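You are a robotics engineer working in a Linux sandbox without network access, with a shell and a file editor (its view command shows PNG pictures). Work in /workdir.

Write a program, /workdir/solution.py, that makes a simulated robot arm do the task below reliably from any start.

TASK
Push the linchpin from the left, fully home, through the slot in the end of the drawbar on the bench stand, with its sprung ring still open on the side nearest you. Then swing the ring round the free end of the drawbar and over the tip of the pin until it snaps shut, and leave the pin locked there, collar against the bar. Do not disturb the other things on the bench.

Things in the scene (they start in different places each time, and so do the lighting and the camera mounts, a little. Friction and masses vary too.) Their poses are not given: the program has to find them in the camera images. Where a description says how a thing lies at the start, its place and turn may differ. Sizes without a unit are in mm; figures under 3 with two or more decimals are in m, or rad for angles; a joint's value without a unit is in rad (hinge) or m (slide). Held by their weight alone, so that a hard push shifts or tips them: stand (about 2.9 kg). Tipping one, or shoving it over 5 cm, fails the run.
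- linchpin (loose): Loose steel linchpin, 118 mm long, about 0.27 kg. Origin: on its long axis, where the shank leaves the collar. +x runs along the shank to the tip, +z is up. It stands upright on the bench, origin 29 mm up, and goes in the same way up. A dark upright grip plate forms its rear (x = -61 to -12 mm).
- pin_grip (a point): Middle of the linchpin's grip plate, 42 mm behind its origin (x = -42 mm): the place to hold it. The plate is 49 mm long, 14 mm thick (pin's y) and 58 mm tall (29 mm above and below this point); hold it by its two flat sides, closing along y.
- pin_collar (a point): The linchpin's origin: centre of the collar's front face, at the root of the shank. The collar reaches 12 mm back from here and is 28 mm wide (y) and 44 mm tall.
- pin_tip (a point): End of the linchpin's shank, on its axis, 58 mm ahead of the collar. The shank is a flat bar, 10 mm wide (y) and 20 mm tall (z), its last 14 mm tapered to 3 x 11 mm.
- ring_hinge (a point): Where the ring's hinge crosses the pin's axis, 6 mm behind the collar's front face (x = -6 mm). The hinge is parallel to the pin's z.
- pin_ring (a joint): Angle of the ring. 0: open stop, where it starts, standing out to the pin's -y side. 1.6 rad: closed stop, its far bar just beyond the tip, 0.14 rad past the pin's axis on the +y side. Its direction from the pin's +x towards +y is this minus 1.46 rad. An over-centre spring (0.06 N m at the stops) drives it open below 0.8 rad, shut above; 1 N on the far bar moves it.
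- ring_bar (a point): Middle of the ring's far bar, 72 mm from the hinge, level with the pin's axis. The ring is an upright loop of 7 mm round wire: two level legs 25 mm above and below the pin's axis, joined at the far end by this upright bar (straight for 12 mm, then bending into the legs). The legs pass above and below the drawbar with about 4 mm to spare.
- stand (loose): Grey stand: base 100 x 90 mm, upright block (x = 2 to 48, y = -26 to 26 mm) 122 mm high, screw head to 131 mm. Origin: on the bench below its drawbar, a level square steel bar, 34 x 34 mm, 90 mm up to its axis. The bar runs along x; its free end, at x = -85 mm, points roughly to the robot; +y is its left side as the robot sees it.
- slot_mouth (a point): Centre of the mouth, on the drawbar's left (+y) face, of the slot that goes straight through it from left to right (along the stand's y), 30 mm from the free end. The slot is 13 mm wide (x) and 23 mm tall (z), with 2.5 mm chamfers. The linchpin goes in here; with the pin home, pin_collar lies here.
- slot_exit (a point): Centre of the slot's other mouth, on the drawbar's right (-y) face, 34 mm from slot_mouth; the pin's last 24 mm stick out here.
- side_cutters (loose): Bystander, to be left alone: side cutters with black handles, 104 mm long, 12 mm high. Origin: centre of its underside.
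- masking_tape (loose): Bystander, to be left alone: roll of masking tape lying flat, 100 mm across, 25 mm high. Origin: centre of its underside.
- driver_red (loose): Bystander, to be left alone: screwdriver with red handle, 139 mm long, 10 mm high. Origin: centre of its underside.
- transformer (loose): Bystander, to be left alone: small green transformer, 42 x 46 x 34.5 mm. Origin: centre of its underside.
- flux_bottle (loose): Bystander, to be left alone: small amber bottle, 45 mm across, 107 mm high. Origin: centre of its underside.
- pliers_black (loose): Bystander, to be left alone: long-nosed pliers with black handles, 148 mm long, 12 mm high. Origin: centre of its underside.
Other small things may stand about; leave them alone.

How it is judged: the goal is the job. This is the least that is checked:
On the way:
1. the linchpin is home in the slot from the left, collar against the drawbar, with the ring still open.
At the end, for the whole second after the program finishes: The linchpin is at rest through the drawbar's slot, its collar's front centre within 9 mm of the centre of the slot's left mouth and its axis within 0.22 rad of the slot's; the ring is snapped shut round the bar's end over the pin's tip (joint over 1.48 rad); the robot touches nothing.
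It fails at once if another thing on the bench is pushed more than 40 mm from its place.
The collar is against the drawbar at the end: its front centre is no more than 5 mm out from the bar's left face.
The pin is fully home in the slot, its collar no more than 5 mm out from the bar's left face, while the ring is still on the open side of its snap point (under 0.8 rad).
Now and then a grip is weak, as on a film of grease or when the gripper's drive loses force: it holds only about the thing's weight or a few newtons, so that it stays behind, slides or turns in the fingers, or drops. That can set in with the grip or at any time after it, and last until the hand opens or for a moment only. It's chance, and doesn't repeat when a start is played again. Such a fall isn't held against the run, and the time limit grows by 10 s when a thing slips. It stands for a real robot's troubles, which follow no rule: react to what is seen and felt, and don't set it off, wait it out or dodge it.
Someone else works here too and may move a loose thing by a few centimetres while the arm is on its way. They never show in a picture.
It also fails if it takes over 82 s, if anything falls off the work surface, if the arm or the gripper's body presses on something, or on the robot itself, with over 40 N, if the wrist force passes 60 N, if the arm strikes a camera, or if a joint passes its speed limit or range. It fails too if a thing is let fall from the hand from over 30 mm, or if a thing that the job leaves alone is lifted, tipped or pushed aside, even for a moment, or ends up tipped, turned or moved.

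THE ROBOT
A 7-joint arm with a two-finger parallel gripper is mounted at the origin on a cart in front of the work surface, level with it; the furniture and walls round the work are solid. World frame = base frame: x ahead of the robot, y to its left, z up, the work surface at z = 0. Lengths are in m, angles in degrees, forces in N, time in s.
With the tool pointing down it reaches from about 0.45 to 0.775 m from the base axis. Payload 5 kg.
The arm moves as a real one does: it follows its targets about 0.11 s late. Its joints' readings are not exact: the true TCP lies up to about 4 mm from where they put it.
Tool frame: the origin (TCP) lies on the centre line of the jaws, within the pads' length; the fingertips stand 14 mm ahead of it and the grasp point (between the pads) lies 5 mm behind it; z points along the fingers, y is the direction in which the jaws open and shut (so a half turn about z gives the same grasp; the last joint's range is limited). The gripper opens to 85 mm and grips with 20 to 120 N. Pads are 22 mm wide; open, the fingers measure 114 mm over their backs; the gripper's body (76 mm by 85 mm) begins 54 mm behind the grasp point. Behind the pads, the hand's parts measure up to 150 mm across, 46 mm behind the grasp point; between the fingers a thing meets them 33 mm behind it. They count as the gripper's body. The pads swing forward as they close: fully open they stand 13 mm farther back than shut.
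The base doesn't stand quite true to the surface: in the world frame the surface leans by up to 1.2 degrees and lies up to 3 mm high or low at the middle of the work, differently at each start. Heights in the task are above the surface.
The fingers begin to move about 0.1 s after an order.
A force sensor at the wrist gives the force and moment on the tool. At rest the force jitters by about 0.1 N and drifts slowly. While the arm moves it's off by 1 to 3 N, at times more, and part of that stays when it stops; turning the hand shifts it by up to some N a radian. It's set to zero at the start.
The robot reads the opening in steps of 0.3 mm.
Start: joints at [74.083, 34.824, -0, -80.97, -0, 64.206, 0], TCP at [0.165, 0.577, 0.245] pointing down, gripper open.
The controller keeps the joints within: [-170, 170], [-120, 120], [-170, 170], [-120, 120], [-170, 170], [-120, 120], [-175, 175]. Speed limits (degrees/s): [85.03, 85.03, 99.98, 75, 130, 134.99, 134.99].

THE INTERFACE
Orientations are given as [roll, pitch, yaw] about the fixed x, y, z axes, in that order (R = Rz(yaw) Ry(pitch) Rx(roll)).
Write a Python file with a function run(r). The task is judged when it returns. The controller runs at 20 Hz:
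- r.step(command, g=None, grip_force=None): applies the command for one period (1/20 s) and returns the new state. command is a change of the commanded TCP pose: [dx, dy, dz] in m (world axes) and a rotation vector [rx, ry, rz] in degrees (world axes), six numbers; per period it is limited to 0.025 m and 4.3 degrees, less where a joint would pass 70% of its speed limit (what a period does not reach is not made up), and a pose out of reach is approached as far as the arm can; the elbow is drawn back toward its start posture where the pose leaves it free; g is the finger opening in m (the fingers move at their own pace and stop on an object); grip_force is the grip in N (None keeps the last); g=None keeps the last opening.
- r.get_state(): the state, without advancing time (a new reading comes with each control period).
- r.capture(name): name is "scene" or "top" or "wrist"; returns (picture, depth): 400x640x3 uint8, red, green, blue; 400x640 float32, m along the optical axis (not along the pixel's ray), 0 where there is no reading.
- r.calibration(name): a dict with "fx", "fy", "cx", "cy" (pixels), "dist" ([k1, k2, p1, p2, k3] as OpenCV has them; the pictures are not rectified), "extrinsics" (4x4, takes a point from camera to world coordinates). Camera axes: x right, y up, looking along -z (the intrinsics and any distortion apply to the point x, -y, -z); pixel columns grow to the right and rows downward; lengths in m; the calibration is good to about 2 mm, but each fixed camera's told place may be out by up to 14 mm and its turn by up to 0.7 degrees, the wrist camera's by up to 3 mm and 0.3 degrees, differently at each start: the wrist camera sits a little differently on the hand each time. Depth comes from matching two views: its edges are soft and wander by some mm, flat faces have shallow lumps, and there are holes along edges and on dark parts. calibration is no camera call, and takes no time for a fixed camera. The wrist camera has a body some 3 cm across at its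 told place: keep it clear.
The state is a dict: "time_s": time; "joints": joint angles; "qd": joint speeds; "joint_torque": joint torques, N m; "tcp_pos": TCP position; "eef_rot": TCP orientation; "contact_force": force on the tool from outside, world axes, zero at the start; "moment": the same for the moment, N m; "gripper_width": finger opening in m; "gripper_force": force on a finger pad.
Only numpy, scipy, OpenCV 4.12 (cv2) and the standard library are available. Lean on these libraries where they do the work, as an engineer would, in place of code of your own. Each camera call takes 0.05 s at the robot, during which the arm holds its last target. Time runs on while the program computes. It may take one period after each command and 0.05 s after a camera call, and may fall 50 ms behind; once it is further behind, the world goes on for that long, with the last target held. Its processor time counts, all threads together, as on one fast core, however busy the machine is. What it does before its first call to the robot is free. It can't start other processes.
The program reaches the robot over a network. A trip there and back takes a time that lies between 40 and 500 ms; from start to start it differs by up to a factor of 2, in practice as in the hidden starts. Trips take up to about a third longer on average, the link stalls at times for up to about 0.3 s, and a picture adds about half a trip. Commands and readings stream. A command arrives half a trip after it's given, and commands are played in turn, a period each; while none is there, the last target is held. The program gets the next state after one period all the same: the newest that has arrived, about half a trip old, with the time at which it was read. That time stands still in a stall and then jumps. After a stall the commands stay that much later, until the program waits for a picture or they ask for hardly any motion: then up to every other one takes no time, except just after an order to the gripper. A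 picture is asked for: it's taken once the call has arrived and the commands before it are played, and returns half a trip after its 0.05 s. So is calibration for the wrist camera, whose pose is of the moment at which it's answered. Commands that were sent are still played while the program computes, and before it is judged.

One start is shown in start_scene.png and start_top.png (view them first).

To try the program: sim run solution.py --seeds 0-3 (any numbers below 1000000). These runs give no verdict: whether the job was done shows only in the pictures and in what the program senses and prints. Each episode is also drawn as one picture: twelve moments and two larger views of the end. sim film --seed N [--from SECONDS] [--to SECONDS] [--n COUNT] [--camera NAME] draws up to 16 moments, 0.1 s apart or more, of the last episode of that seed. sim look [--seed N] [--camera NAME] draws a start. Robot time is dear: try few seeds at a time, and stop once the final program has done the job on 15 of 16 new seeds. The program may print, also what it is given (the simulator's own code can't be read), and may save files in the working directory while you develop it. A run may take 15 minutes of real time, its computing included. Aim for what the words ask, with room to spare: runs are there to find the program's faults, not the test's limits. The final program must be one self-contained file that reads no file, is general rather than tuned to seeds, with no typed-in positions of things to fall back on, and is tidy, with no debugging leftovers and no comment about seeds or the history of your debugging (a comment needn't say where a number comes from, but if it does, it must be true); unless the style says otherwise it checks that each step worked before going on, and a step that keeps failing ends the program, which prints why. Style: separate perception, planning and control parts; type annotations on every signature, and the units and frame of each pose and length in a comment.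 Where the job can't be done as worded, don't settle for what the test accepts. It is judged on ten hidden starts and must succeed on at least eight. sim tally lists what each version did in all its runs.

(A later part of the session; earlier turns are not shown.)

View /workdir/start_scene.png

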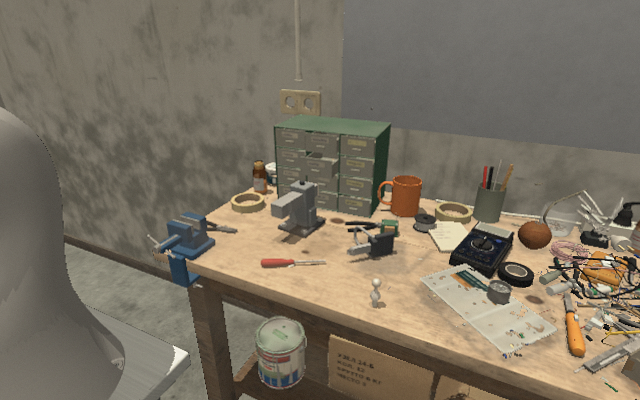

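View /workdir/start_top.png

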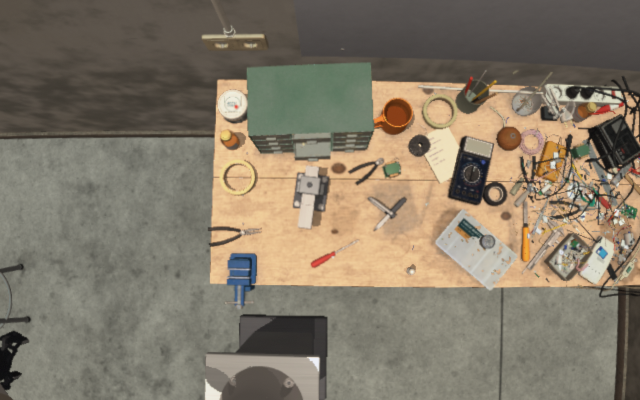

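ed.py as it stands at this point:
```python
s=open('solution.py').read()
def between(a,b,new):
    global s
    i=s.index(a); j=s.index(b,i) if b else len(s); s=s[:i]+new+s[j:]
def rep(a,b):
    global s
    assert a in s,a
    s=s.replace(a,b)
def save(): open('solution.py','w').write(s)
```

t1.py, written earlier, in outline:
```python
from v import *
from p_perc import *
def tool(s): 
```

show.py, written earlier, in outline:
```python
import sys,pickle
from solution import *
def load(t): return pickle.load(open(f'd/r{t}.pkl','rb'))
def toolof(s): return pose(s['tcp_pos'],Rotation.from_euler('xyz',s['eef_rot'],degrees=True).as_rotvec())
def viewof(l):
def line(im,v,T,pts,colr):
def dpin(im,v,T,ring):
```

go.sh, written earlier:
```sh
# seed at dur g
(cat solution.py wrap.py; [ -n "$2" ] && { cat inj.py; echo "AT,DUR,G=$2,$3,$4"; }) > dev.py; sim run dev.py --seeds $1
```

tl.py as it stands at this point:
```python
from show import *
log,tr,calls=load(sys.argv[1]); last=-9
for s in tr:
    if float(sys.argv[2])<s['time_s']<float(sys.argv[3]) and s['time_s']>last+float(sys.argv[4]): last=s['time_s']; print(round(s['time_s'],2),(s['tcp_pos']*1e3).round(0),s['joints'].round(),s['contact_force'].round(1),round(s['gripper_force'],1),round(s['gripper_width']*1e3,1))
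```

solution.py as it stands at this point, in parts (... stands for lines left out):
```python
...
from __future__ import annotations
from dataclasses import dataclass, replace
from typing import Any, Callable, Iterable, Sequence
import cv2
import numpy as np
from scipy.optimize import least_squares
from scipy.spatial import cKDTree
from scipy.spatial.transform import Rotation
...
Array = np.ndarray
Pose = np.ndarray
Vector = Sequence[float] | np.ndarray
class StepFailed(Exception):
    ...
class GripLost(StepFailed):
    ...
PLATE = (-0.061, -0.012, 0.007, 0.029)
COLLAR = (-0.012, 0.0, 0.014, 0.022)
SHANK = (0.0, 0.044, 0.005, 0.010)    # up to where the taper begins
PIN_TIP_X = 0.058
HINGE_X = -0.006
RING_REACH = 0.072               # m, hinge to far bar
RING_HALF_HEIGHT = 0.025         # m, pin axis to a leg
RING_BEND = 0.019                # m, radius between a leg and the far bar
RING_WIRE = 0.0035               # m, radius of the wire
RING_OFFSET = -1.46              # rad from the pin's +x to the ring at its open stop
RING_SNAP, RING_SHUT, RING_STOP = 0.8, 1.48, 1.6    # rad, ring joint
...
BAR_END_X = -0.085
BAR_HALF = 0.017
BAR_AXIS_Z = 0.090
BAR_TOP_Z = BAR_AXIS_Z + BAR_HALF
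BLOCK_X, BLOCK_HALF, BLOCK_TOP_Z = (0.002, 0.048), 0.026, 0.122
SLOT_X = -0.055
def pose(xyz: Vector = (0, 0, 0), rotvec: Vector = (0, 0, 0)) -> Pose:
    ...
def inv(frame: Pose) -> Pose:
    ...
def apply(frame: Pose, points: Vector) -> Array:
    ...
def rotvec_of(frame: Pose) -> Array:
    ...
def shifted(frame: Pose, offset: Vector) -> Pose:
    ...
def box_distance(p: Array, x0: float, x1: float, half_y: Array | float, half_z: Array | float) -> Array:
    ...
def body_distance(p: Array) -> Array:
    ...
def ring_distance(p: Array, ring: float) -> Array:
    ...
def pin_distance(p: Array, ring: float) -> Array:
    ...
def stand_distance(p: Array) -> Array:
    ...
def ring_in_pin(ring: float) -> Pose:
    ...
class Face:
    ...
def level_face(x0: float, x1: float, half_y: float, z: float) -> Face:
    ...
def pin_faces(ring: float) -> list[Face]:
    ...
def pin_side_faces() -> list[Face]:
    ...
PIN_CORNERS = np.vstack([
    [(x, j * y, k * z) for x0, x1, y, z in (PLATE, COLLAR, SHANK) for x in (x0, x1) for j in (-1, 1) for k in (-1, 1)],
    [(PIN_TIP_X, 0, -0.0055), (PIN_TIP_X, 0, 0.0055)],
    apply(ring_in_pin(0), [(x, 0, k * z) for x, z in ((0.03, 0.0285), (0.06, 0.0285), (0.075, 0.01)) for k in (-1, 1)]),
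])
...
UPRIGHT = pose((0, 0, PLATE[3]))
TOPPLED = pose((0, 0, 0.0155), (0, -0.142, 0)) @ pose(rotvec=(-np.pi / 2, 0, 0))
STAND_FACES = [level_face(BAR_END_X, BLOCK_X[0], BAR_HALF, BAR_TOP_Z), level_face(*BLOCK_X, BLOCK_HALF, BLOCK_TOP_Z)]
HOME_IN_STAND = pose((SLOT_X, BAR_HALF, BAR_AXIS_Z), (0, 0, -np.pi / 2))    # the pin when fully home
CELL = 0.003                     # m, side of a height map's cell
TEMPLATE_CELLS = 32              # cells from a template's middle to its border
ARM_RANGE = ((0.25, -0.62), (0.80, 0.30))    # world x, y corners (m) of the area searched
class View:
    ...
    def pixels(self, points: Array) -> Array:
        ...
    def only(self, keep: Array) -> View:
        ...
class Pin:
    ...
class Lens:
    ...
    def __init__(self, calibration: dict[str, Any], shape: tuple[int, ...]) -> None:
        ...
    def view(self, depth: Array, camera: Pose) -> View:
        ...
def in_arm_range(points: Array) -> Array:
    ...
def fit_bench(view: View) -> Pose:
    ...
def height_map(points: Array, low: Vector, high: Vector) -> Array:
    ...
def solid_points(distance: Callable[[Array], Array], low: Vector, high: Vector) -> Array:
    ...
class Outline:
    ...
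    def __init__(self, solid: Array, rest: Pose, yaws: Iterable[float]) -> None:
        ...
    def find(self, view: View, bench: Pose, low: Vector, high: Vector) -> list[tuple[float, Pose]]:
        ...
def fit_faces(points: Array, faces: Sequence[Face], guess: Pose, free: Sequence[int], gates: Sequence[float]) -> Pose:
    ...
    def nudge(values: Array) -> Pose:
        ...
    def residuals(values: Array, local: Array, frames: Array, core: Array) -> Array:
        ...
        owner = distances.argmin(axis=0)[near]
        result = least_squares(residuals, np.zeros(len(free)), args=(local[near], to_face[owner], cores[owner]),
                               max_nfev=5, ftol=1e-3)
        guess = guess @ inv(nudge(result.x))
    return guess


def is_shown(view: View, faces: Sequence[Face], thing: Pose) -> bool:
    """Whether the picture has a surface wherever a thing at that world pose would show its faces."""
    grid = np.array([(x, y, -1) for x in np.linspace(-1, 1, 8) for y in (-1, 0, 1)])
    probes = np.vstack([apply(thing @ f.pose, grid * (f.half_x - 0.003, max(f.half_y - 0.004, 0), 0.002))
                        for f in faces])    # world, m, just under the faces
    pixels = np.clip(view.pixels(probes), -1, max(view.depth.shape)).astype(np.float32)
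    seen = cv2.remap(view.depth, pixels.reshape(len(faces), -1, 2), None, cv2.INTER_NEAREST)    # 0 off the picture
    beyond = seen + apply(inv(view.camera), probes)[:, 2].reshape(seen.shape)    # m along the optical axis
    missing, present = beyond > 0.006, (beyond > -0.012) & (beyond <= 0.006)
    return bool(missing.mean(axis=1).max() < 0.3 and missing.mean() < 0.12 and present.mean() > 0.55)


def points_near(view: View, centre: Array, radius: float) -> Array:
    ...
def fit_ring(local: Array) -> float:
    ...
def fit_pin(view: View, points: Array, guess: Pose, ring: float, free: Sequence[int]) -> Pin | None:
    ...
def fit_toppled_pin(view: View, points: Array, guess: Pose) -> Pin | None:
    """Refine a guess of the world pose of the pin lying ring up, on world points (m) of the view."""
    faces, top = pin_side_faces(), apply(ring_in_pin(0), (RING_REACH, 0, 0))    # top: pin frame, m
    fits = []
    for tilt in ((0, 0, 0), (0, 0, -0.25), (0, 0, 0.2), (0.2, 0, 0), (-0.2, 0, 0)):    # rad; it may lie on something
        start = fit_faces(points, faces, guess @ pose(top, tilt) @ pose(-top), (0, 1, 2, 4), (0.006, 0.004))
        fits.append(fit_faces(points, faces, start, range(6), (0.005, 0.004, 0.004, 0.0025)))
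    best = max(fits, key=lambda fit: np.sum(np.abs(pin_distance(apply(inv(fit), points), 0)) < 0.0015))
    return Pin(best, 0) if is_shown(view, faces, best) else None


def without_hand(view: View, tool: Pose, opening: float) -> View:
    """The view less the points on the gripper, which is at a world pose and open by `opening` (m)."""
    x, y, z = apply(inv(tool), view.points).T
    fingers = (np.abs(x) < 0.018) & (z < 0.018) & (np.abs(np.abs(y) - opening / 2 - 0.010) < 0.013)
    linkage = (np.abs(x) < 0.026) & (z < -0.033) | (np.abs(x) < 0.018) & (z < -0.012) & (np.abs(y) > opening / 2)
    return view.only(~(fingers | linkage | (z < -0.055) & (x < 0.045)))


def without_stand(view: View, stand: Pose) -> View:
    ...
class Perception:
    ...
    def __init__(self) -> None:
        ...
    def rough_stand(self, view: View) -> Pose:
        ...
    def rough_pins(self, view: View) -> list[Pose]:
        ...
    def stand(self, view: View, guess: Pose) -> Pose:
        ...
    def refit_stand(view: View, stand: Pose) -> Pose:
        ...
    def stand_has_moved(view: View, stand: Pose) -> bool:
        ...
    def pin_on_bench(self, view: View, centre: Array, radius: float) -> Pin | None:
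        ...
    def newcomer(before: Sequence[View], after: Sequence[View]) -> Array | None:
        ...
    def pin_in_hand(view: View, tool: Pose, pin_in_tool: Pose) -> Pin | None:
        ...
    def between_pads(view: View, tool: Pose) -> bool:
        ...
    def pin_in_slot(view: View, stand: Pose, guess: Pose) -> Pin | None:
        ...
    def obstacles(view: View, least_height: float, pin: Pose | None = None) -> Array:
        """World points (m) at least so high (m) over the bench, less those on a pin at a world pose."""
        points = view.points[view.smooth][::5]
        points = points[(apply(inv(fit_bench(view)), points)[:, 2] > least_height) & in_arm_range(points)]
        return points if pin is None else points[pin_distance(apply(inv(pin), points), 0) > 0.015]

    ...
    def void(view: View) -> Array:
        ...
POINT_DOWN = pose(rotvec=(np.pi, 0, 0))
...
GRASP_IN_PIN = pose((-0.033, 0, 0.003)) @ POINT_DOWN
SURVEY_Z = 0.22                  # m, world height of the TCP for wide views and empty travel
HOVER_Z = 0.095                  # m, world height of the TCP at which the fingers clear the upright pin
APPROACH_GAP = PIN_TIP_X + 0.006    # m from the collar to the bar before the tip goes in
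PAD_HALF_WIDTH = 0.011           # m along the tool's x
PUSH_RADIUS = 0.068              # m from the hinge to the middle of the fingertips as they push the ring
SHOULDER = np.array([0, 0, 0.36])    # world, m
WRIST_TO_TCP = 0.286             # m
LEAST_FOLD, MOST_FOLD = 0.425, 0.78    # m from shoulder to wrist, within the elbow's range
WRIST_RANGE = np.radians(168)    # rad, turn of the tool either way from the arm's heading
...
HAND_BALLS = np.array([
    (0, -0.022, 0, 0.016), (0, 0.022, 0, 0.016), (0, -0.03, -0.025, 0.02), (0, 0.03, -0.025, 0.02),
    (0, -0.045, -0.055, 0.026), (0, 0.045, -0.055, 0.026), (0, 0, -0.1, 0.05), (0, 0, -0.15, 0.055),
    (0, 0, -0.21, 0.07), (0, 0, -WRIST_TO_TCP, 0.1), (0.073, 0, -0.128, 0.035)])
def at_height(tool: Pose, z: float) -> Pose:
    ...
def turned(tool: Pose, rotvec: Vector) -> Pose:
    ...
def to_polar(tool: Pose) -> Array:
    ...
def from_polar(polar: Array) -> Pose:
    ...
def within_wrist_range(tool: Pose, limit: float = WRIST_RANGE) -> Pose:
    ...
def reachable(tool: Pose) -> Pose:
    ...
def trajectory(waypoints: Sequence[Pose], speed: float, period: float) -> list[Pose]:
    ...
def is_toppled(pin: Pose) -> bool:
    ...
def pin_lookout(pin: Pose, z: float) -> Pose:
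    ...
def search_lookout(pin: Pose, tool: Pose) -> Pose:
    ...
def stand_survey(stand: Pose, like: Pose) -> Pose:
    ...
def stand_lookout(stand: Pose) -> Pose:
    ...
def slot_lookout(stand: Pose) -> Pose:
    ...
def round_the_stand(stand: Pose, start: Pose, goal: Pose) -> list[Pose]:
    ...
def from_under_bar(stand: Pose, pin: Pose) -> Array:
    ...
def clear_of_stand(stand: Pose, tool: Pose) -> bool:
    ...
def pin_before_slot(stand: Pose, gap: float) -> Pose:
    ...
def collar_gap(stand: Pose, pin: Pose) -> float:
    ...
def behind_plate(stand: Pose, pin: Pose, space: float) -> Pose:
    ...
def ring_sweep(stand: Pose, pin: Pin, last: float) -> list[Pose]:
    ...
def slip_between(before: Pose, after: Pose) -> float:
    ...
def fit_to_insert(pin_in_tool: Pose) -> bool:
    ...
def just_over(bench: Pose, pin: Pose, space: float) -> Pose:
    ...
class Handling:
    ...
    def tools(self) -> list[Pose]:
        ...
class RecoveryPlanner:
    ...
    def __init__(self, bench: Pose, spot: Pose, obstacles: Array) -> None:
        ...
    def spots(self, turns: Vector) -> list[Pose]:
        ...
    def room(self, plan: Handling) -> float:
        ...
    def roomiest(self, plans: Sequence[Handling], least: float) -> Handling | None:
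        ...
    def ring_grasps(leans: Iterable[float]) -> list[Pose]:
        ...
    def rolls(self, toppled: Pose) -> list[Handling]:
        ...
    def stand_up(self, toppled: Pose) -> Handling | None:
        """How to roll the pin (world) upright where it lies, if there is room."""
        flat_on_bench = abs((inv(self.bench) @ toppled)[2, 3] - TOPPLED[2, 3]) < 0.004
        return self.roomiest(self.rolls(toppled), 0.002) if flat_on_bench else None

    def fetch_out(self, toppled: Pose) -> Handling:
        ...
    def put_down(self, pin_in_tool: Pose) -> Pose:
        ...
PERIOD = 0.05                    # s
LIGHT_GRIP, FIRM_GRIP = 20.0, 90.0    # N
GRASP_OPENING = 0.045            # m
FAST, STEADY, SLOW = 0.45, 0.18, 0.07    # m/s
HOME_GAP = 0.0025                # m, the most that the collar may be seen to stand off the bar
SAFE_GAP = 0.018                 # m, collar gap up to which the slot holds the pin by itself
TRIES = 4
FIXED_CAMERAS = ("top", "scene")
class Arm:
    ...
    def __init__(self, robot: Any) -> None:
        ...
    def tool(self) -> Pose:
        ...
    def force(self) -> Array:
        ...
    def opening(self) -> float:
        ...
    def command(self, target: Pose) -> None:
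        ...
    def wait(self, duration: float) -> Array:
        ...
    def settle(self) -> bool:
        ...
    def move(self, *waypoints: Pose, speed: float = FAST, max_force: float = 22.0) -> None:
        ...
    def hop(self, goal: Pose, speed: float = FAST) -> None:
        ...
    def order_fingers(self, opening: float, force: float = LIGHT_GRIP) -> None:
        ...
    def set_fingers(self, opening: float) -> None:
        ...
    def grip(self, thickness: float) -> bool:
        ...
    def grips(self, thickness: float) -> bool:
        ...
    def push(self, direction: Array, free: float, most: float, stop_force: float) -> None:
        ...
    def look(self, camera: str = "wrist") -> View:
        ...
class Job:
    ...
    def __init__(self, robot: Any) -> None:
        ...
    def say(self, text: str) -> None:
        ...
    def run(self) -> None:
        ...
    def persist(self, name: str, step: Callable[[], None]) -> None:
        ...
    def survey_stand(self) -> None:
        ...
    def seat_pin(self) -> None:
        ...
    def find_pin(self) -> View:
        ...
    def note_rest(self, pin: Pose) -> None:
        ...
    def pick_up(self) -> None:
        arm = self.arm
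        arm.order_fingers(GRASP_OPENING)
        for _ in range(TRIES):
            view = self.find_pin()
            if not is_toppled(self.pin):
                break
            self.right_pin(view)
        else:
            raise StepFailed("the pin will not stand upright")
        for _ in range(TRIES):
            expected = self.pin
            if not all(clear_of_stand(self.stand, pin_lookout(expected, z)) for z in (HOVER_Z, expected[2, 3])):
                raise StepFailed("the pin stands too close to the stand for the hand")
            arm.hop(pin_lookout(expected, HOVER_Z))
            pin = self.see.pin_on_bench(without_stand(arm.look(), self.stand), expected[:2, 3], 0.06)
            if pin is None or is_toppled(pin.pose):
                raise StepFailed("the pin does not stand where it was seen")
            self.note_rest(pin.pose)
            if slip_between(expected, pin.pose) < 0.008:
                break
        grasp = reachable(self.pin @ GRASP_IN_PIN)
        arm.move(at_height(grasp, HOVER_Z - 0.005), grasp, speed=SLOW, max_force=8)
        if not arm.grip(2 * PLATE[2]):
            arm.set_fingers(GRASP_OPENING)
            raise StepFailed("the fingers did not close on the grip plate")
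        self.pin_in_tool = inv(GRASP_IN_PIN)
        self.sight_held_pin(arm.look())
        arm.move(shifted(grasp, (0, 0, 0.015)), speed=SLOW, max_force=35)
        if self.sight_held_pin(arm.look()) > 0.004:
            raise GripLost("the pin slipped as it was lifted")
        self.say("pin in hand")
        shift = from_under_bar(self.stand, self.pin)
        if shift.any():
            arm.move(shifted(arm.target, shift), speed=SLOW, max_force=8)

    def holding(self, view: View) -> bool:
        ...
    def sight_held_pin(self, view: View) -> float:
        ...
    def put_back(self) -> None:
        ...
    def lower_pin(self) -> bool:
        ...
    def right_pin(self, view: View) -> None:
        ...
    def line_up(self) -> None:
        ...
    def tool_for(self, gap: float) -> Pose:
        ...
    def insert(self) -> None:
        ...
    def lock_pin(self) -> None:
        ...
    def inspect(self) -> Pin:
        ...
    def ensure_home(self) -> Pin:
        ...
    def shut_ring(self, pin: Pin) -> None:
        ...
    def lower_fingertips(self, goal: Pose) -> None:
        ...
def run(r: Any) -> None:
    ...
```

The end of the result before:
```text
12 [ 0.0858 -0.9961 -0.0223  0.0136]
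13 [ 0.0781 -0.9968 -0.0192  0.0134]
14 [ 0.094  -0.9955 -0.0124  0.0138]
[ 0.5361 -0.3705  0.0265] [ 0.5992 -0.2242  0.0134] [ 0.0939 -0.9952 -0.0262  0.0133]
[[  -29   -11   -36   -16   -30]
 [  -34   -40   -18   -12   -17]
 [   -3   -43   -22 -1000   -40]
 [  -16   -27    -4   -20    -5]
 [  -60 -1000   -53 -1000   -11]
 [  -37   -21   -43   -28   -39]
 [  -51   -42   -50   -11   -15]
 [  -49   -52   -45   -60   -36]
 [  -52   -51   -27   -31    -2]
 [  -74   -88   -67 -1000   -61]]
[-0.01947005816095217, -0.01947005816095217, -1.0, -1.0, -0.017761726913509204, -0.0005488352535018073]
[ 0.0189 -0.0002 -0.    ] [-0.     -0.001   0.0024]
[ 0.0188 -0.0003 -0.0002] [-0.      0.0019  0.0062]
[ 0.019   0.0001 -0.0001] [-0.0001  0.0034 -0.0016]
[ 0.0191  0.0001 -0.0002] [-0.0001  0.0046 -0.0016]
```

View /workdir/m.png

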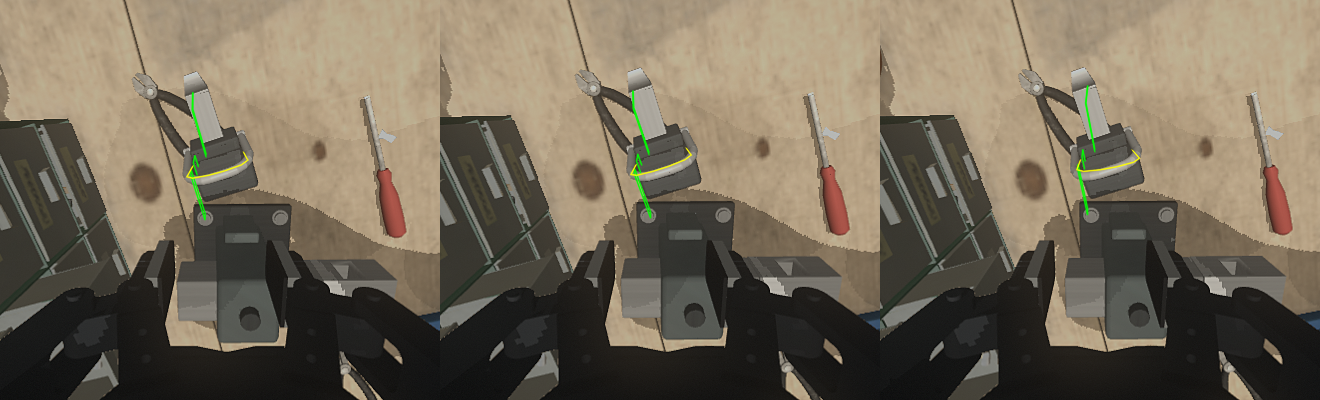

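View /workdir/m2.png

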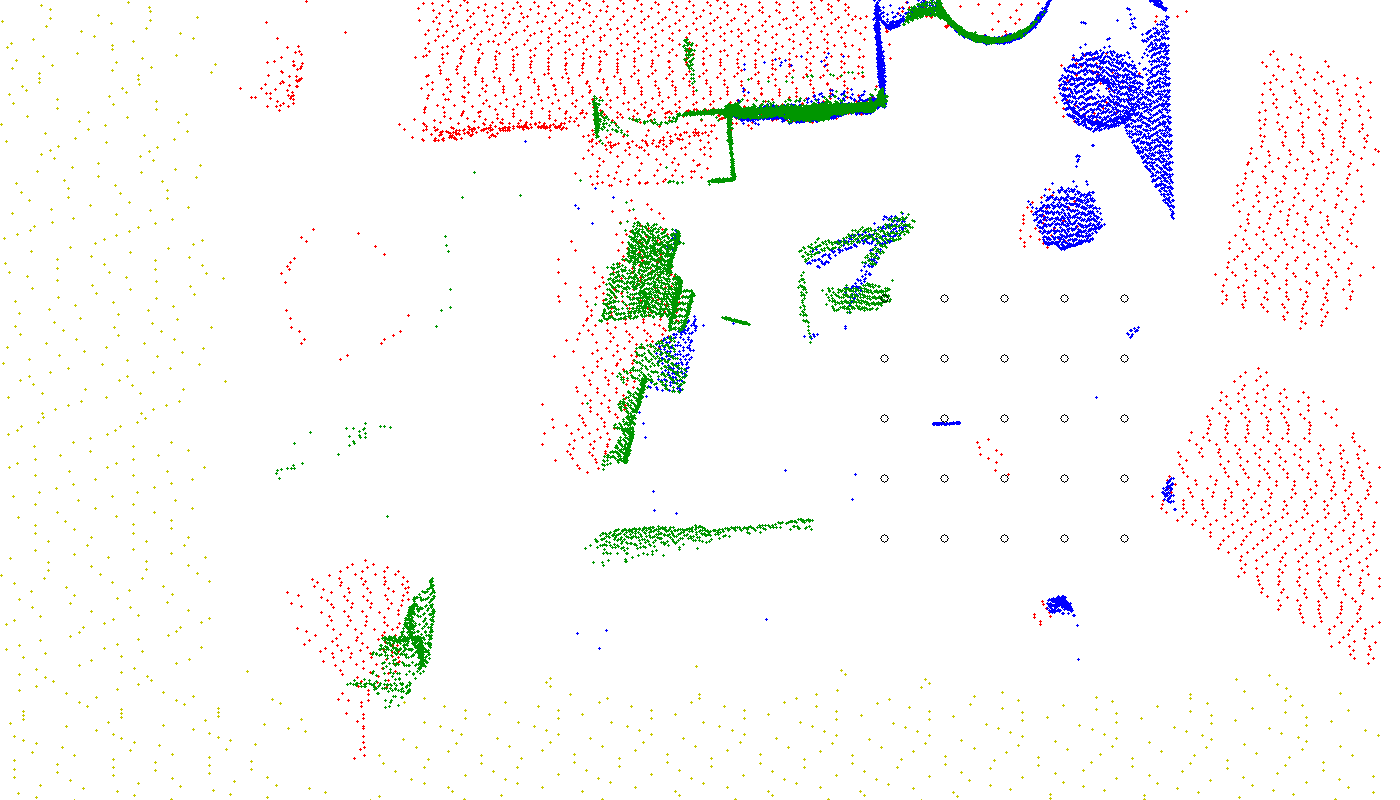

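```bash
cd /workdir; python3 - <<'E'
from ed import *
rep("((0, 0, 0), (0, 0, -0.25), (0, 0, 0.2), (0.2, 0, 0), (-0.2, 0, 0)):    # rad; it may lie on something","((0, 0, 0), (0, 0, -0.2), (0, 0, -0.4), (0, 0, 0.2), (0.2, 0, 0), (-0.2, 0, 0)):    # rad")
rep('''lying ring up, on world points (m) of the view."""''','''lying ring up, on world points (m) of the view.

    It may lie propped on something, so several tilts about the top of the ring are tried.
    """''')
rep("is_shown(view, faces, best)","is_shown(view, faces, best, 0.75)")
rep('''thing: Pose) -> bool:
    """Whether the picture has a surface wherever a thing at that world pose would show its faces."""''','''thing: Pose, least_share: float = 0.55) -> bool:
    """Whether the picture shows enough of the faces of a thing at that world pose, and sees through none."""''')
rep("present.mean() > 0.55","present.mean() > least_share")
between("    fingers = (np.abs(x)","\n\n\n",'''    if opening > 3 * PLATE[2]:    # open, so nothing is held
        fingers = (np.abs(x) < 0.03) & (np.abs(y) < 0.08) & (z < 0.02)
    else:
        fingers = ((np.abs(x) < 0.018) & (z < 0.018) & (np.abs(np.abs(y) - opening / 2 - 0.010) < 0.013)
                   | (np.abs(x) < 0.018) & (z < -0.012) & (np.abs(y) > opening / 2))
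    body = (np.abs(x) < 0.026) & (z < -0.033) | (x < 0.045) & (z < -0.055)
    return view.only(~(fingers | body))''')
rep("pin_distance(apply(inv(pin), points), 0) > 0.015]","pin_distance(apply(inv(pin), points), 0) > 0.023]")
rep('''        return points if pin is None''','''        points = points[cKDTree(points).query(points, k=5)[0][:, -1] < 0.012]    # lone points are noise
        return points if pin is None''')
save()
E
cat >> t6.py <<'E'
from t1 import sc
P=points_near(v,p[:3,3],.1)-p[:3,3]*[1,1,0]; P=P[np.abs(P[:,0])<.04]; C=np.zeros((len(P),3))
cv2.imwrite('m2.png',np.hstack([sc(P,C,(1,2),(-90,90,-10,110)),sc(P[P[:,2]>.012],C[P[:,2]>.012],(1,0),(-90,90,-60,60))]))
E
python3 t6.py
```

```text
12 None
13 None
14 None
Traceback (most recent call last):
  File "/workdir/t6.py", line 9, in <module>
    p=see.pin_on_bench(without_stand(v,st),p[:2,3],.08).pose; print(spot[:3,3],p[:3,3],(inv(fit_bench(v))@p)[2])
      ^^^^^^^^^^^^^^^^^^^^^^^^^^^^^^^^^^^^^^^^^^^^^^^^^^^^^^
AttributeError: 'NoneType' object has no attribute 'pose'
```

```bash
cd /workdir; sed -i 's/^p=see.pin_on_bench(without_stand(v,st),p\[:2,3\],.08).pose;/q=see.pin_on_bench(without_stand(v,st),p[:2,3],.08); p=q.pose if q else p;/' t6.py; python3 t6.py
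```

View /workdir/m2.png

```text
12 None
13 None
14 None
[ 0.5361 -0.3705  0.0265] [ 0.6008 -0.2245  0.0143] [ 0.1496 -0.9866 -0.0658  0.0141]
[[   -1    -7     3   -16     7]
 [  -10    -8    -6   -12    -1]
 [   -1   -43    12 -1000    -5]
 [  -13     6     0    -5    -5]
 [  -60 -1000   -53 -1000    -4]
 [  -22   -21   -18   -28   -29]
 [    7     9     4    -3    -7]
 [  -48   -52   -45   -60   -31]
 [   16    -3    19    -4    -1]
 [  -74   -84   -67 -1000   -61]]
[-0.0020809789598440036, -0.0020809789598439862, 0.0007108513097506472, 0.0007108513097506472, -0.024133778918625757, -0.006970955218940384]
[ 0.0189 -0.0002 -0.    ] [-0.     -0.001   0.0024]
[ 0.0188 -0.0003 -0.0002] [-0.      0.0019  0.0062]
[ 0.019   0.0001 -0.0001] [-0.0001  0.0034 -0.0016]
[ 0.0191  0.0001 -0.0002] [-0.0001  0.0046 -0.0016]
```

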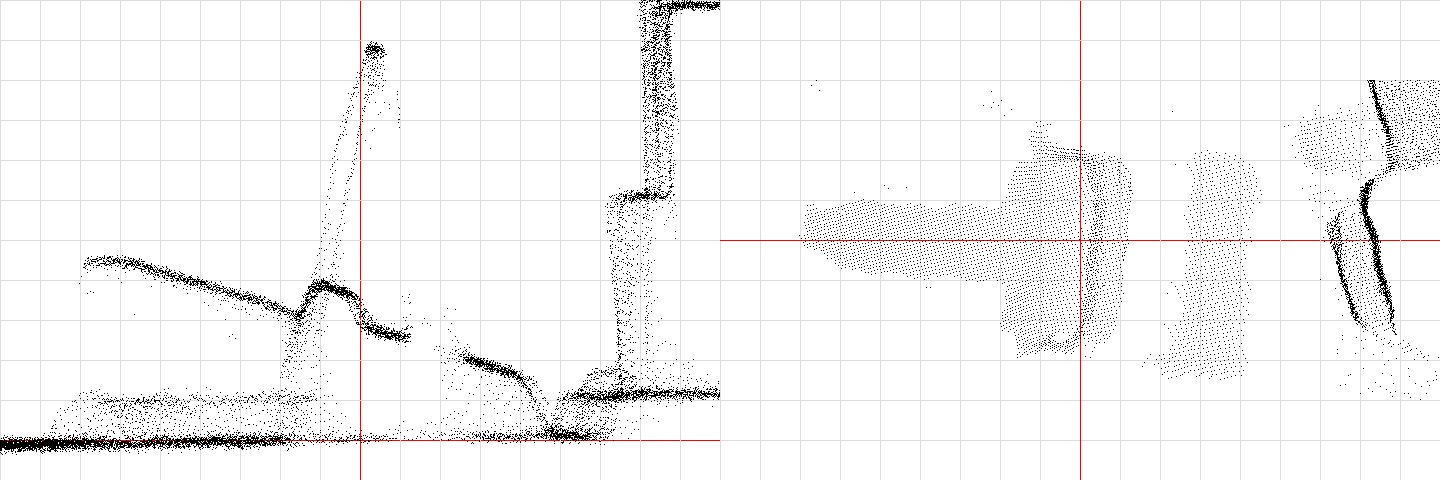

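```bash
cd /workdir; python3 - <<'E'
from ed import *
rep('''    fits = []
''','''    offsets = points - apply(guess, top)    # world axes, m
    around = offsets[(np.hypot(offsets[:, 0], offsets[:, 1]) < 0.02) & (np.abs(offsets[:, 2]) < 0.025)]
    if len(around) < 20:
        return None
    crest = around[around[:, 2] > np.percentile(around[:, 2], 90) - 0.003]
    guess = shifted(guess, crest.mean(axis=0) - (0, 0, 0.002))
    fits = []
''')
rep("self.roomiest(self.rolls(toppled), 0.002)","self.roomiest(self.rolls(toppled), 0)")
save()
E
python3 t6.py | head -16; python3 t4.py | cut -c1-170
```

```text
12 [ 0.2982 -0.9541 -0.0283  0.0263]
13 [ 0.2982 -0.9544 -0.0115  0.0263]
14 [ 0.2988 -0.9542 -0.0139  0.0263]
[ 0.5361 -0.3705  0.0265] [ 0.5992 -0.2407  0.0263] [ 0.3135 -0.9494 -0.0184  0.0263]
[[   -1    -7     3   -16     7]
 [  -10    -8    -6   -12    -1]
 [   -1   -43    12 -1000    -5]
 [  -13     6     0    -5    -5]
 [  -60 -1000   -53 -1000    -4]
 [  -22   -21   -18   -28   -29]
 [    7     9     4    -3    -7]
 [  -48   -52   -45   -60   -31]
 [   16    -3    19    -4    -1]
 [  -74   -84   -67 -1000   -61]]
[-0.002746310823365239, -0.002746310823365239, -1.0, -1.0, -0.018194400662231967, -1.0]
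[ 0.0189 -0.0002 -0.    ] [-0.     -0.001   0.0024]
6423 0.523949146270752
[ 0.1644 -0.9864 -0.0022  0.0168] [ 0.1415 -0.9899  0.      0.0155]
[-0.011, -0.011, -1.0, -1.0] [-0.0, -0.003, -0.007, -0.015, -0.003, -0.0, -0.003, 0.001, -0.005, -0.004, 0.004, 0.004, -0.003, -0.001, -0.003, -0.004, -0.002, -0.003, 0.0
0.00948001193305132
6366 0.3503270149230957
[0.0005 0.     1.     0.0285] [ 0.1415 -0.9899  0.      0.0155]
Traceback (most recent call last):
  File "/workdir/t4.py", line 9, in <module>
    spot=calls[2][3]['pose']
         ~~~~~~~~~~~^^^^^^^^
IndexError: only integers, slices (`:`), ellipsis (`...`), numpy.newaxis (`None`) and integer or boolean arrays are valid indices
```

```bash
cd /workdir; bash go.sh 19 40 9 .0148
for a in "20 .35" "8 .62"; do set -- $a
(sed 's/grasp = reachable(self.pin @ GRASP_IN_PIN)/grasp = reachable(self.pin @ GRASP_IN_PIN @ (TILT.pop() if TILT else np.eye(4)))/; s/        self.pin_in_tool = inv(GRASP_IN_PIN)$/        self.pin_in_tool = inv(grasp) @ self.pin/' solution.py; cat wrap.py; cat <<E
TILT=[pose((-.008,0,-.014),(0,-$2,0))@np.eye(4)]
_fit=fit_to_insert; N=[0]
def fit_to_insert(p):
    N[0]+=1; print('nose',rotvec_of(GRASP_IN_PIN@p)[1].round(2)); return N[0]<3 or _fit(p)
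E
) > dev.py; sim run dev.py --seeds $1; done
```

```text
seed 19: ran (54.08 s, 2.44 s of it while the program computed)
  peaks (forces smoothed over 0.04 s; joint_speed as a share of its limit): {'wrist_N': 6.43, 'joint_speed': 0.49}
  printed:
     13.3 s  pin in hand
     19.1 s  putting the pin in: the pin has dropped out of the hand
     29.4 s  pin in hand
     41.7 s  pin in the slot, collar -0.6 mm off the bar
     43.9 s  collar 0.0 mm off the bar, ring at 0.00 rad
     52.5 s  collar -0.1 mm off the bar, ring at 1.60 rad
     52.5 s  done: the pin is home and its ring is shut
    log 8018
seed 19 drawn, picture: /workdir/pics/film_29_19.png
1 run
seed 20: ran (60.88 s, 2.81 s of it while the program computed)
  peaks (forces smoothed over 0.04 s; joint_speed as a share of its limit): {'wrist_N': 6.77, 'joint_speed': 0.49}; upsets: ['linchpin was moved 26 mm at 5.1 s']
  printed:
    nose -0.35
    nose -0.34
     14.4 s  pin in hand
    nose -0.34
     26.1 s  putting the pin in: the pin has slipped too far in the hand
    nose 0.0
    nose 0.01
     35.5 s  pin in hand
    nose 0.01
    nose 0.01
     48.7 s  pin in the slot, collar -4.5 mm off the bar
     50.9 s  collar 0.6 mm off the bar, ring at 0.00 rad
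     59.3 s  collar -0.6 mm off the bar, ring at 1.60 rad
     59.3 s  done: the pin is home and its ring is shut
    log 6998
seed 20 drawn, picture: /workdir/pics/film_30_20.png
1 run
seed 8: ran (56.18 s, 2.62 s of it while the program computed)
  peaks (forces smoothed over 0.04 s; joint_speed as a share of its limit): {'wrist_N': 6.37, 'joint_speed': 0.55}; upsets: ['linchpin was moved 16 mm at 5.5 s']
  printed:
    nose -0.62
    nose -0.62
     12.9 s  pin in hand
    nose -0.61
     24.2 s  putting the pin in: the pin has slipped too far in the hand
    nose -0.0
    nose -0.0
     32.5 s  pin in hand
    nose 0.0
    nose 0.0
     44.4 s  pin in the slot, collar -1.2 mm off the bar
     46.3 s  collar 0.7 mm off the bar, ring at 0.00 rad
     54.7 s  collar 0.4 mm off the bar, ring at 1.56 rad
     54.7 s  done: the pin is home and its ring is shut
    log 9474
seed 8 drawn, picture: /workdir/pics/film_31_8.png
1 run
```

```bash
cd /workdir; sed -i 's/1e3).round(0)/1e3).round(1)/' tl.py; python3 tl.py 6998 41.5 49.5 .14 | cut -c1-32,75-; python3 show.py 6998 | tail -14
for a in "21 .35" "9 .62"; do set -- $a
(sed 's/grasp = reachable(self.pin @ GRASP_IN_PIN)/grasp = reachable(self.pin @ GRASP_IN_PIN @ (TILT.pop() if TILT else np.eye(4)))/; s/        self.pin_in_tool = inv(GRASP_IN_PIN)$/        self.pin_in_tool = inv(grasp) @ self.pin/' solution.py; cat wrap.py; cat <<E
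TILT=[pose((-.005,0,-.012),(0,$2,0))@np.eye(4)]
_fit=fit_to_insert; N=[0]
def fit_to_insert(p):
    N[0]+=1; print('nose',rotvec_of(GRASP_IN_PIN@p)[1].round(2)); return N[0]<3 or _fit(p)
E
) > dev.py; sim run dev.py --seeds $1; done
```

```text
41.88 [543.5  38.4  92.5] [  3. -2.7] 87.5 12.9
42.05 [543.5  38.3  92.5] [  3. -2.7] 87.5 12.9
42.2 [543.4  38.4  92.5] [  3.  2.6] 87.5 12.9
42.35 [543.1  38.5  92.6] [  3. -2.7] 87.5 12.9
42.49 [543.   38.6  92.6] [  3. -2.6] 87.5 12.9
42.65 [543.1  38.5  92.6] [  3. -2.7] 87.5 12.9
42.81 [543.   38.5  92.5] [  3. -2.7] 87.5 12.9
42.96 [543.1  37.6  92.6] [  3. -2.9] 87.5 12.9
43.1 [543.1  35.   92.6] [  3.  2. ] 87.5 12.9
43.25 [543.1  32.   92.7] [  3. -2.9] 87.5 12.9
43.4 [543.1  29.   92.7] [  2.  2.8] 87.5 12.9
43.54 [543.1  26.2  92.7] [  2. -2.9] 87.5 12.9
43.7 [543.1  23.   92.7] [  2.  2.7] 87.5 12.9
43.86 [543.2  19.8  92.8] [  2. -2.7] 87.5 12.9
44.01 [543.2  16.8  92.8] [  1. -2.5] 87.5 12.9
44.2 [543.3  13.   92.9] [  1.  2.6] 87.5 12.9
44.35 [543.2  10.   92.9] [  1. -2.5] 87.5 12.9
44.49 [543.3   7.2  92.9] [  1. -2.7] 87.5 12.9
44.64 [543.3   4.2  93. ] [  0. -2.5] 87.5 12.9
44.81 [543.3   0.8  93. ] [ -0. -2.5] 87.5 12.9
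44.99 [543.3  -2.8  93.1] [ -0. -2.6] 87.5 12.9
45.15 [543.4  -6.   93.1] [ -1. -2.6] 87.5 12.9
45.29 [543.4  -8.8  93.1] [ -1. -2.3] 87.5 12.9
45.44 [543.4 -11.8  93.2] [ -1. -2.7] 87.5 12.9
45.6 [543.4 -15.   93.2] [ -1.  3.1] 87.5 12.9
45.76 [543.5 -18.   93.3] [ -2. -2.6] 87.5 12.9
45.9 [543.5 -20.   93.3] [ -2.  2.8] 87.5 12.9
46.1 [543.5 -21.6  93.3] [ -2.  2.5] 87.5 12.9
46.25 [543.5 -22.4  93.3] [ -2. -2.7] 87.5 12.9
46.4 [543.5 -23.   93.3] [ -2.  2.7] 87.5 12.9
46.59 [543.5 -23.8  93.3] [ -2. -2.6] 87.5 12.9
46.74 [543.5 -24.3  93.4] [ -2. -2.8] 87.5 12.9
46.96 [543.5 -25.3  93.3] [ -2. -2.6] 87.5 12.9
47.1 [543.5 -25.7  93.4] [ -2.  2.5] 87.5 12.9
47.24 [543.5 -26.4  93.3] [ -2. -2.7] 87.5 12.9
47.46 [543.5 -27.   93.3] [ -2. -2.6] 87.6 12.9
47.61 [543.5 -27.6  93.3] [ -2. -2.4] 87.6 12.9
47.75 [543.5 -28.1  93.3] [ -2. -2.5] 87.6 12.9
47.89 [543.5 -28.8  93.4] [ -3. -2.5] 87.6 12.9
48.1 [543.5 -29.6  93.4] [ -3.  2.6] 87.6 12.9
48.77 [543.6 -29.6  93.4] [ -3. -2.7] 87.6 12.9
48.94 [543.5 -29.6  93.4] [ -3. -2.6] 87.6 12.9
49.08 [543.6 -29.6  93.4] [ -2.  0.1] 0.0 26.4
49.23 [543.7 -29.6  93.5] [ -2.  0.1] 0.0 44.8
49.38 [543.6 -29.6  93.5] [ -2. -0. ] 0.0 45.1
6998 15 39.1 between_pads 0.02 True
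6998 15 39.1 pin_in_hand 0.08 0.0
6998 15 39.1 refit_stand 0.04 [ 0.6004 -0.0764  0.0018]
6998 15 39.1 stand 0.12 [ 0.6004 -0.0764  0.0018]
6998 16 41.7 between_pads 0.02 True
6998 16 41.7 pin_in_hand 0.19 0.0
6998 16 41.7 stand_has_moved 0.01 False
6998 17 48.7 pin_in_slot 0.09 0.0
6998 18 50.9 refit_stand 0.04 [ 0.6011 -0.0782  0.002 ]
6998 18 50.9 stand 0.17 [ 0.6011 -0.0782  0.002 ]
6998 18 50.9 pin_in_slot 0.11 0.0
6998 19 59.3 refit_stand 0.03 [ 0.6012 -0.0783  0.0021]
6998 19 59.3 stand 0.11 [ 0.6012 -0.0783  0.0021]
6998 19 59.3 pin_in_slot 0.09 1.6
seed 21: ran (41.1 s, 1.77 s of it while the program computed)
  peaks (forces smoothed over 0.04 s; joint_speed as a share of its limit): {'wrist_N': 5.43, 'joint_speed': 0.69}
  printed:
    nose 0.35
    nose 0.35
     14.4 s  pin in hand
    nose 0.35
    nose 0.35
     28.3 s  pin in the slot, collar -0.4 mm off the bar
     31.0 s  collar 1.5 mm off the bar, ring at 0.00 rad
     39.5 s  collar 0.2 mm off the bar, ring at 1.56 rad
     39.5 s  done: the pin is home and its ring is shut
    log 0412
seed 21 drawn, picture: /workdir/pics/film_32_21.png
1 run
seed 9: ran (60.69 s, 2.55 s of it while the program computed)
  peaks (forces smoothed over 0.04 s; joint_speed as a share of its limit): {'wrist_N': 6.1, 'joint_speed': 0.6}; upsets: ['linchpin was moved 22 mm at 5.1 s']
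  printed:
    nose 0.62
    nose 0.62
     13.7 s  pin in hand
    nose 0.62
     24.4 s  putting the pin in: the pin has slipped too far in the hand
    nose 0.0
    nose 0.0
     34.3 s  pin in hand
    nose 0.0
    nose 0.13
    nose 0.13
     47.8 s  pin in the slot, collar -0.8 mm off the bar
     50.2 s  collar -0.1 mm off the bar, ring at 0.00 rad
     59.0 s  collar 0.2 mm off the bar, ring at 1.60 rad
     59.0 s  done: the pin is home and its ring is shut
    log 4811
seed 9 drawn, picture: /workdir/pics/film_33_9.png
1 run
```

```bash
cd /workdir; cat > tl.py <<'E'
from show import *
log,tr,calls=load(sys.argv[1]); last=-9
f=lambda a,n=1:' '.join(f'{x:6.{n}f}' for x in a)
for s in tr:
    if float(sys.argv[2])<s['time_s']<float(sys.argv[3]) and s['time_s']>last+float(sys.argv[4]): last=s['time_s']; print(f"{s['time_s']:.2f}",f(s['tcp_pos']*1e3),'|',f(s['contact_force']),'|',f(s['moment'],2),round(s['gripper_force'],1),round(s['gripper_width']*1e3,1))
E
python3 tl.py 6998 45.9 49 .14; python3 tl.py 4811 34 39.5 .09; python3 show.py 6998:16,17 4811:13,14,15,16
```

View /workdir/m.png

```text
45.94  543.4  -20.5   93.3 |    1.7   -3.9   -3.1 |   0.00  -0.02   0.06 87.5 12.9
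46.10  543.5  -21.6   93.3 |    1.6   -3.6   -2.5 |   0.01  -0.02   0.06 87.5 12.9
46.25  543.5  -22.4   93.3 |    1.4   -3.4   -2.7 |   0.01  -0.01   0.06 87.5 12.9
46.40  543.5  -23.0   93.3 |    1.4   -3.5   -2.7 |   0.01  -0.01   0.06 87.5 12.9
46.59  543.5  -23.8   93.3 |    1.4   -3.6   -2.6 |   0.02  -0.01   0.06 87.5 12.9
46.74  543.5  -24.3   93.4 |    1.3   -3.6   -2.8 |   0.01  -0.02   0.07 87.5 12.9
46.96  543.5  -25.3   93.3 |    1.3   -3.5   -2.6 |   0.01  -0.01   0.06 87.5 12.9
47.10  543.5  -25.7   93.4 |    1.3   -3.7   -2.5 |   0.02  -0.01   0.07 87.5 12.9
47.24  543.5  -26.4   93.3 |    1.3   -3.6   -2.7 |   0.01  -0.01   0.06 87.5 12.9
47.46  543.5  -27.0   93.3 |    0.8   -0.8   -2.6 |   0.61   0.09   0.09 87.6 12.9
47.61  543.5  -27.6   93.3 |    0.8   -0.7   -2.4 |   0.61   0.11   0.09 87.6 12.9
47.75  543.5  -28.1   93.3 |    0.9   -0.9   -2.5 |   0.61   0.11   0.09 87.6 12.9
47.89  543.5  -28.8   93.4 |    0.8   -0.6   -2.5 |   0.61   0.11   0.08 87.6 12.9
48.10  543.5  -29.6   93.4 |    0.9   -0.5   -2.6 |   0.61   0.11   0.09 87.6 12.9
48.77  543.6  -29.6   93.4 |    1.4   -3.7   -2.7 |   0.01  -0.02   0.07 87.6 12.9
48.94  543.5  -29.6   93.4 |    1.5   -3.7   -2.6 |   0.01  -0.01   0.06 87.6 12.9
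34.43  489.9 -331.8   49.5 |   -2.1    0.8   -3.1 |   0.03  -0.07   0.02 87.5 12.9
34.52  489.9 -331.7   49.5 |   -2.0    0.8   -3.0 |   0.03  -0.06   0.02 87.5 12.9
34.62  489.9 -331.7   49.5 |   -2.0    0.8   -3.1 |   0.02  -0.07   0.02 87.5 12.9
34.73  489.8 -331.7   51.1 |   -1.7    0.7   -4.0 |   0.03  -0.06   0.02 87.5 12.9
34.83  489.7 -331.6   57.6 |   -1.8    0.1   -4.7 |   0.03  -0.07   0.02 87.5 12.9
34.93  489.8 -331.6   72.9 |   -2.2    0.7   -3.6 |   0.03  -0.07   0.02 87.5 12.9
35.02  489.9 -331.8   86.1 |   -1.9    0.6   -5.1 |   0.04  -0.07   0.02 87.5 12.9
35.17  490.0 -331.8  110.0 |   -2.4    1.1   -2.4 |   0.03  -0.07   0.02 87.5 12.9
35.27  490.0 -331.6  129.3 |   -1.7    0.9   -1.5 |   0.01  -0.06   0.02 87.5 12.9
35.43  491.5 -326.0  151.8 |   -2.6   -0.9   -1.2 |  -0.12  -0.03   0.02 87.5 12.9
35.52  494.0 -314.9  156.9 |   -2.2   -0.6   -2.7 |  -0.07  -0.06   0.02 87.5 12.9
35.68  499.1 -287.9  158.2 |   -1.3    0.6   -2.6 |   0.03  -0.07   0.02 87.5 12.9
35.82  502.6 -264.2  158.3 |   -2.5    1.4   -2.6 |   0.04  -0.07   0.03 87.5 12.9
35.92  504.6 -244.8  158.3 |   -2.4    1.3   -3.1 |   0.04  -0.07   0.03 87.5 12.9
36.02  505.8 -226.8  158.3 |   -2.9    0.9   -2.6 |   0.04  -0.07   0.03 87.5 12.9
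36.12  506.3 -210.4  158.3 |   -1.4    0.5   -2.8 |   0.04  -0.06   0.03 87.5 12.9
36.21  506.1 -193.9  158.3 |   -2.3    0.1   -3.4 |   0.04  -0.06   0.02 87.5 12.9
36.33  504.6 -172.9  158.3 |   -1.7    0.7   -3.8 |   0.05  -0.06   0.03 87.5 12.9
36.42  502.4 -155.0  158.3 |   -1.5   -0.4   -3.1 |   0.04  -0.04   0.03 87.5 12.9
36.62  497.9 -119.7  158.3 |   -3.0    1.7   -3.6 |   0.21   0.00   0.04 87.5 12.9
36.74  497.0 -110.8  158.4 |   -2.0    0.6   -2.9 |   0.11  -0.03   0.03 87.5 12.9
36.88  496.0 -101.6  158.3 |   -1.6    0.7   -2.9 |   0.13  -0.03   0.04 87.5 12.9
36.98  495.5  -95.8  158.3 |   -2.1    1.0   -2.8 |   0.13  -0.02   0.03 87.5 12.9
37.08  495.3  -94.3  158.3 |   -2.2    0.3   -2.9 |   0.06  -0.03   0.03 87.5 12.9
37.87  495.3  -94.2  158.3 |   -2.3    0.1   -2.9 |   0.05  -0.03   0.04 87.5 12.9
38.02  495.3  -94.3  158.3 |   -2.1   -0.1   -2.9 |   0.05  -0.04   0.03 87.5 12.9
38.17  495.8  -93.6  158.3 |   -2.9   -0.3   -3.1 |  -0.01   0.00   0.03 87.5 12.9
38.27  498.9  -89.6  158.3 |   -3.0   -0.8   -2.6 |  -0.02   0.02   0.04 87.8 12.9
38.41  506.7  -79.1  158.3 |   -2.0    0.3   -2.2 |  -0.04  -0.03   0.04 27.1 13.8
38.52  513.8  -68.8  158.3 |   -2.5   -0.5   -2.8 |   0.06  -0.05   0.03 93.1 12.9
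38.61  519.5  -60.2  158.3 |   -1.9   -0.2   -3.0 |   0.04  -0.03   0.04 93.1 12.9
38.70  525.3  -51.0  158.3 |   -2.1   -0.2   -3.2 |   0.05  -0.04   0.03 93.1 12.9
38.82  532.6  -38.8  158.3 |   -2.1    0.3   -2.2 |   0.06  -0.04   0.03 93.1 12.9
38.92  538.3  -28.7  157.6 |   -1.8    0.6   -1.8 |   0.11  -0.07   0.03 93.1 12.9
39.02  542.3  -21.3  153.8 |   -1.6    1.0   -0.8 |   0.14  -0.08   0.04 93.1 12.9
39.12  543.9  -18.2  144.2 |   -1.0    1.2   -2.5 |   0.09  -0.06   0.03 93.1 12.9
39.27  544.1  -17.8  126.7 |   -2.2    0.3   -3.1 |   0.06  -0.04   0.03 93.1 12.9
39.41  544.1  -17.8  110.8 |   -2.1    1.0   -2.9 |   0.08  -0.03   0.04 93.1 12.9
6998 16 41.7 between_pads 0.02 True
6998 16 41.7 pin_in_hand 0.19 0.0
6998 16 41.7 stand_has_moved 0.01 False
6998 17 48.7 pin_in_slot 0.09 0.0
4811 13 32.9 between_pads 0.01 True
4811 13 32.9 pin_in_hand 0.09 0.0
4811 14 34.3 between_pads 0.01 True
4811 14 34.3 pin_in_hand 0.08 0.0
4811 15 37.7 between_pads 0.01 True
4811 15 37.7 pin_in_hand 0.06 0.0
4811 15 37.7 refit_stand 0.03 [ 0.6125 -0.1371 -0.0007]
4811 15 37.7 stand 0.08 [ 0.6125 -0.1371 -0.0007]
4811 16 40.3 between_pads 0.01 True
4811 16 40.3 pin_in_hand 0.09 0.0
4811 16 40.3 stand_has_moved 0.02 False
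```

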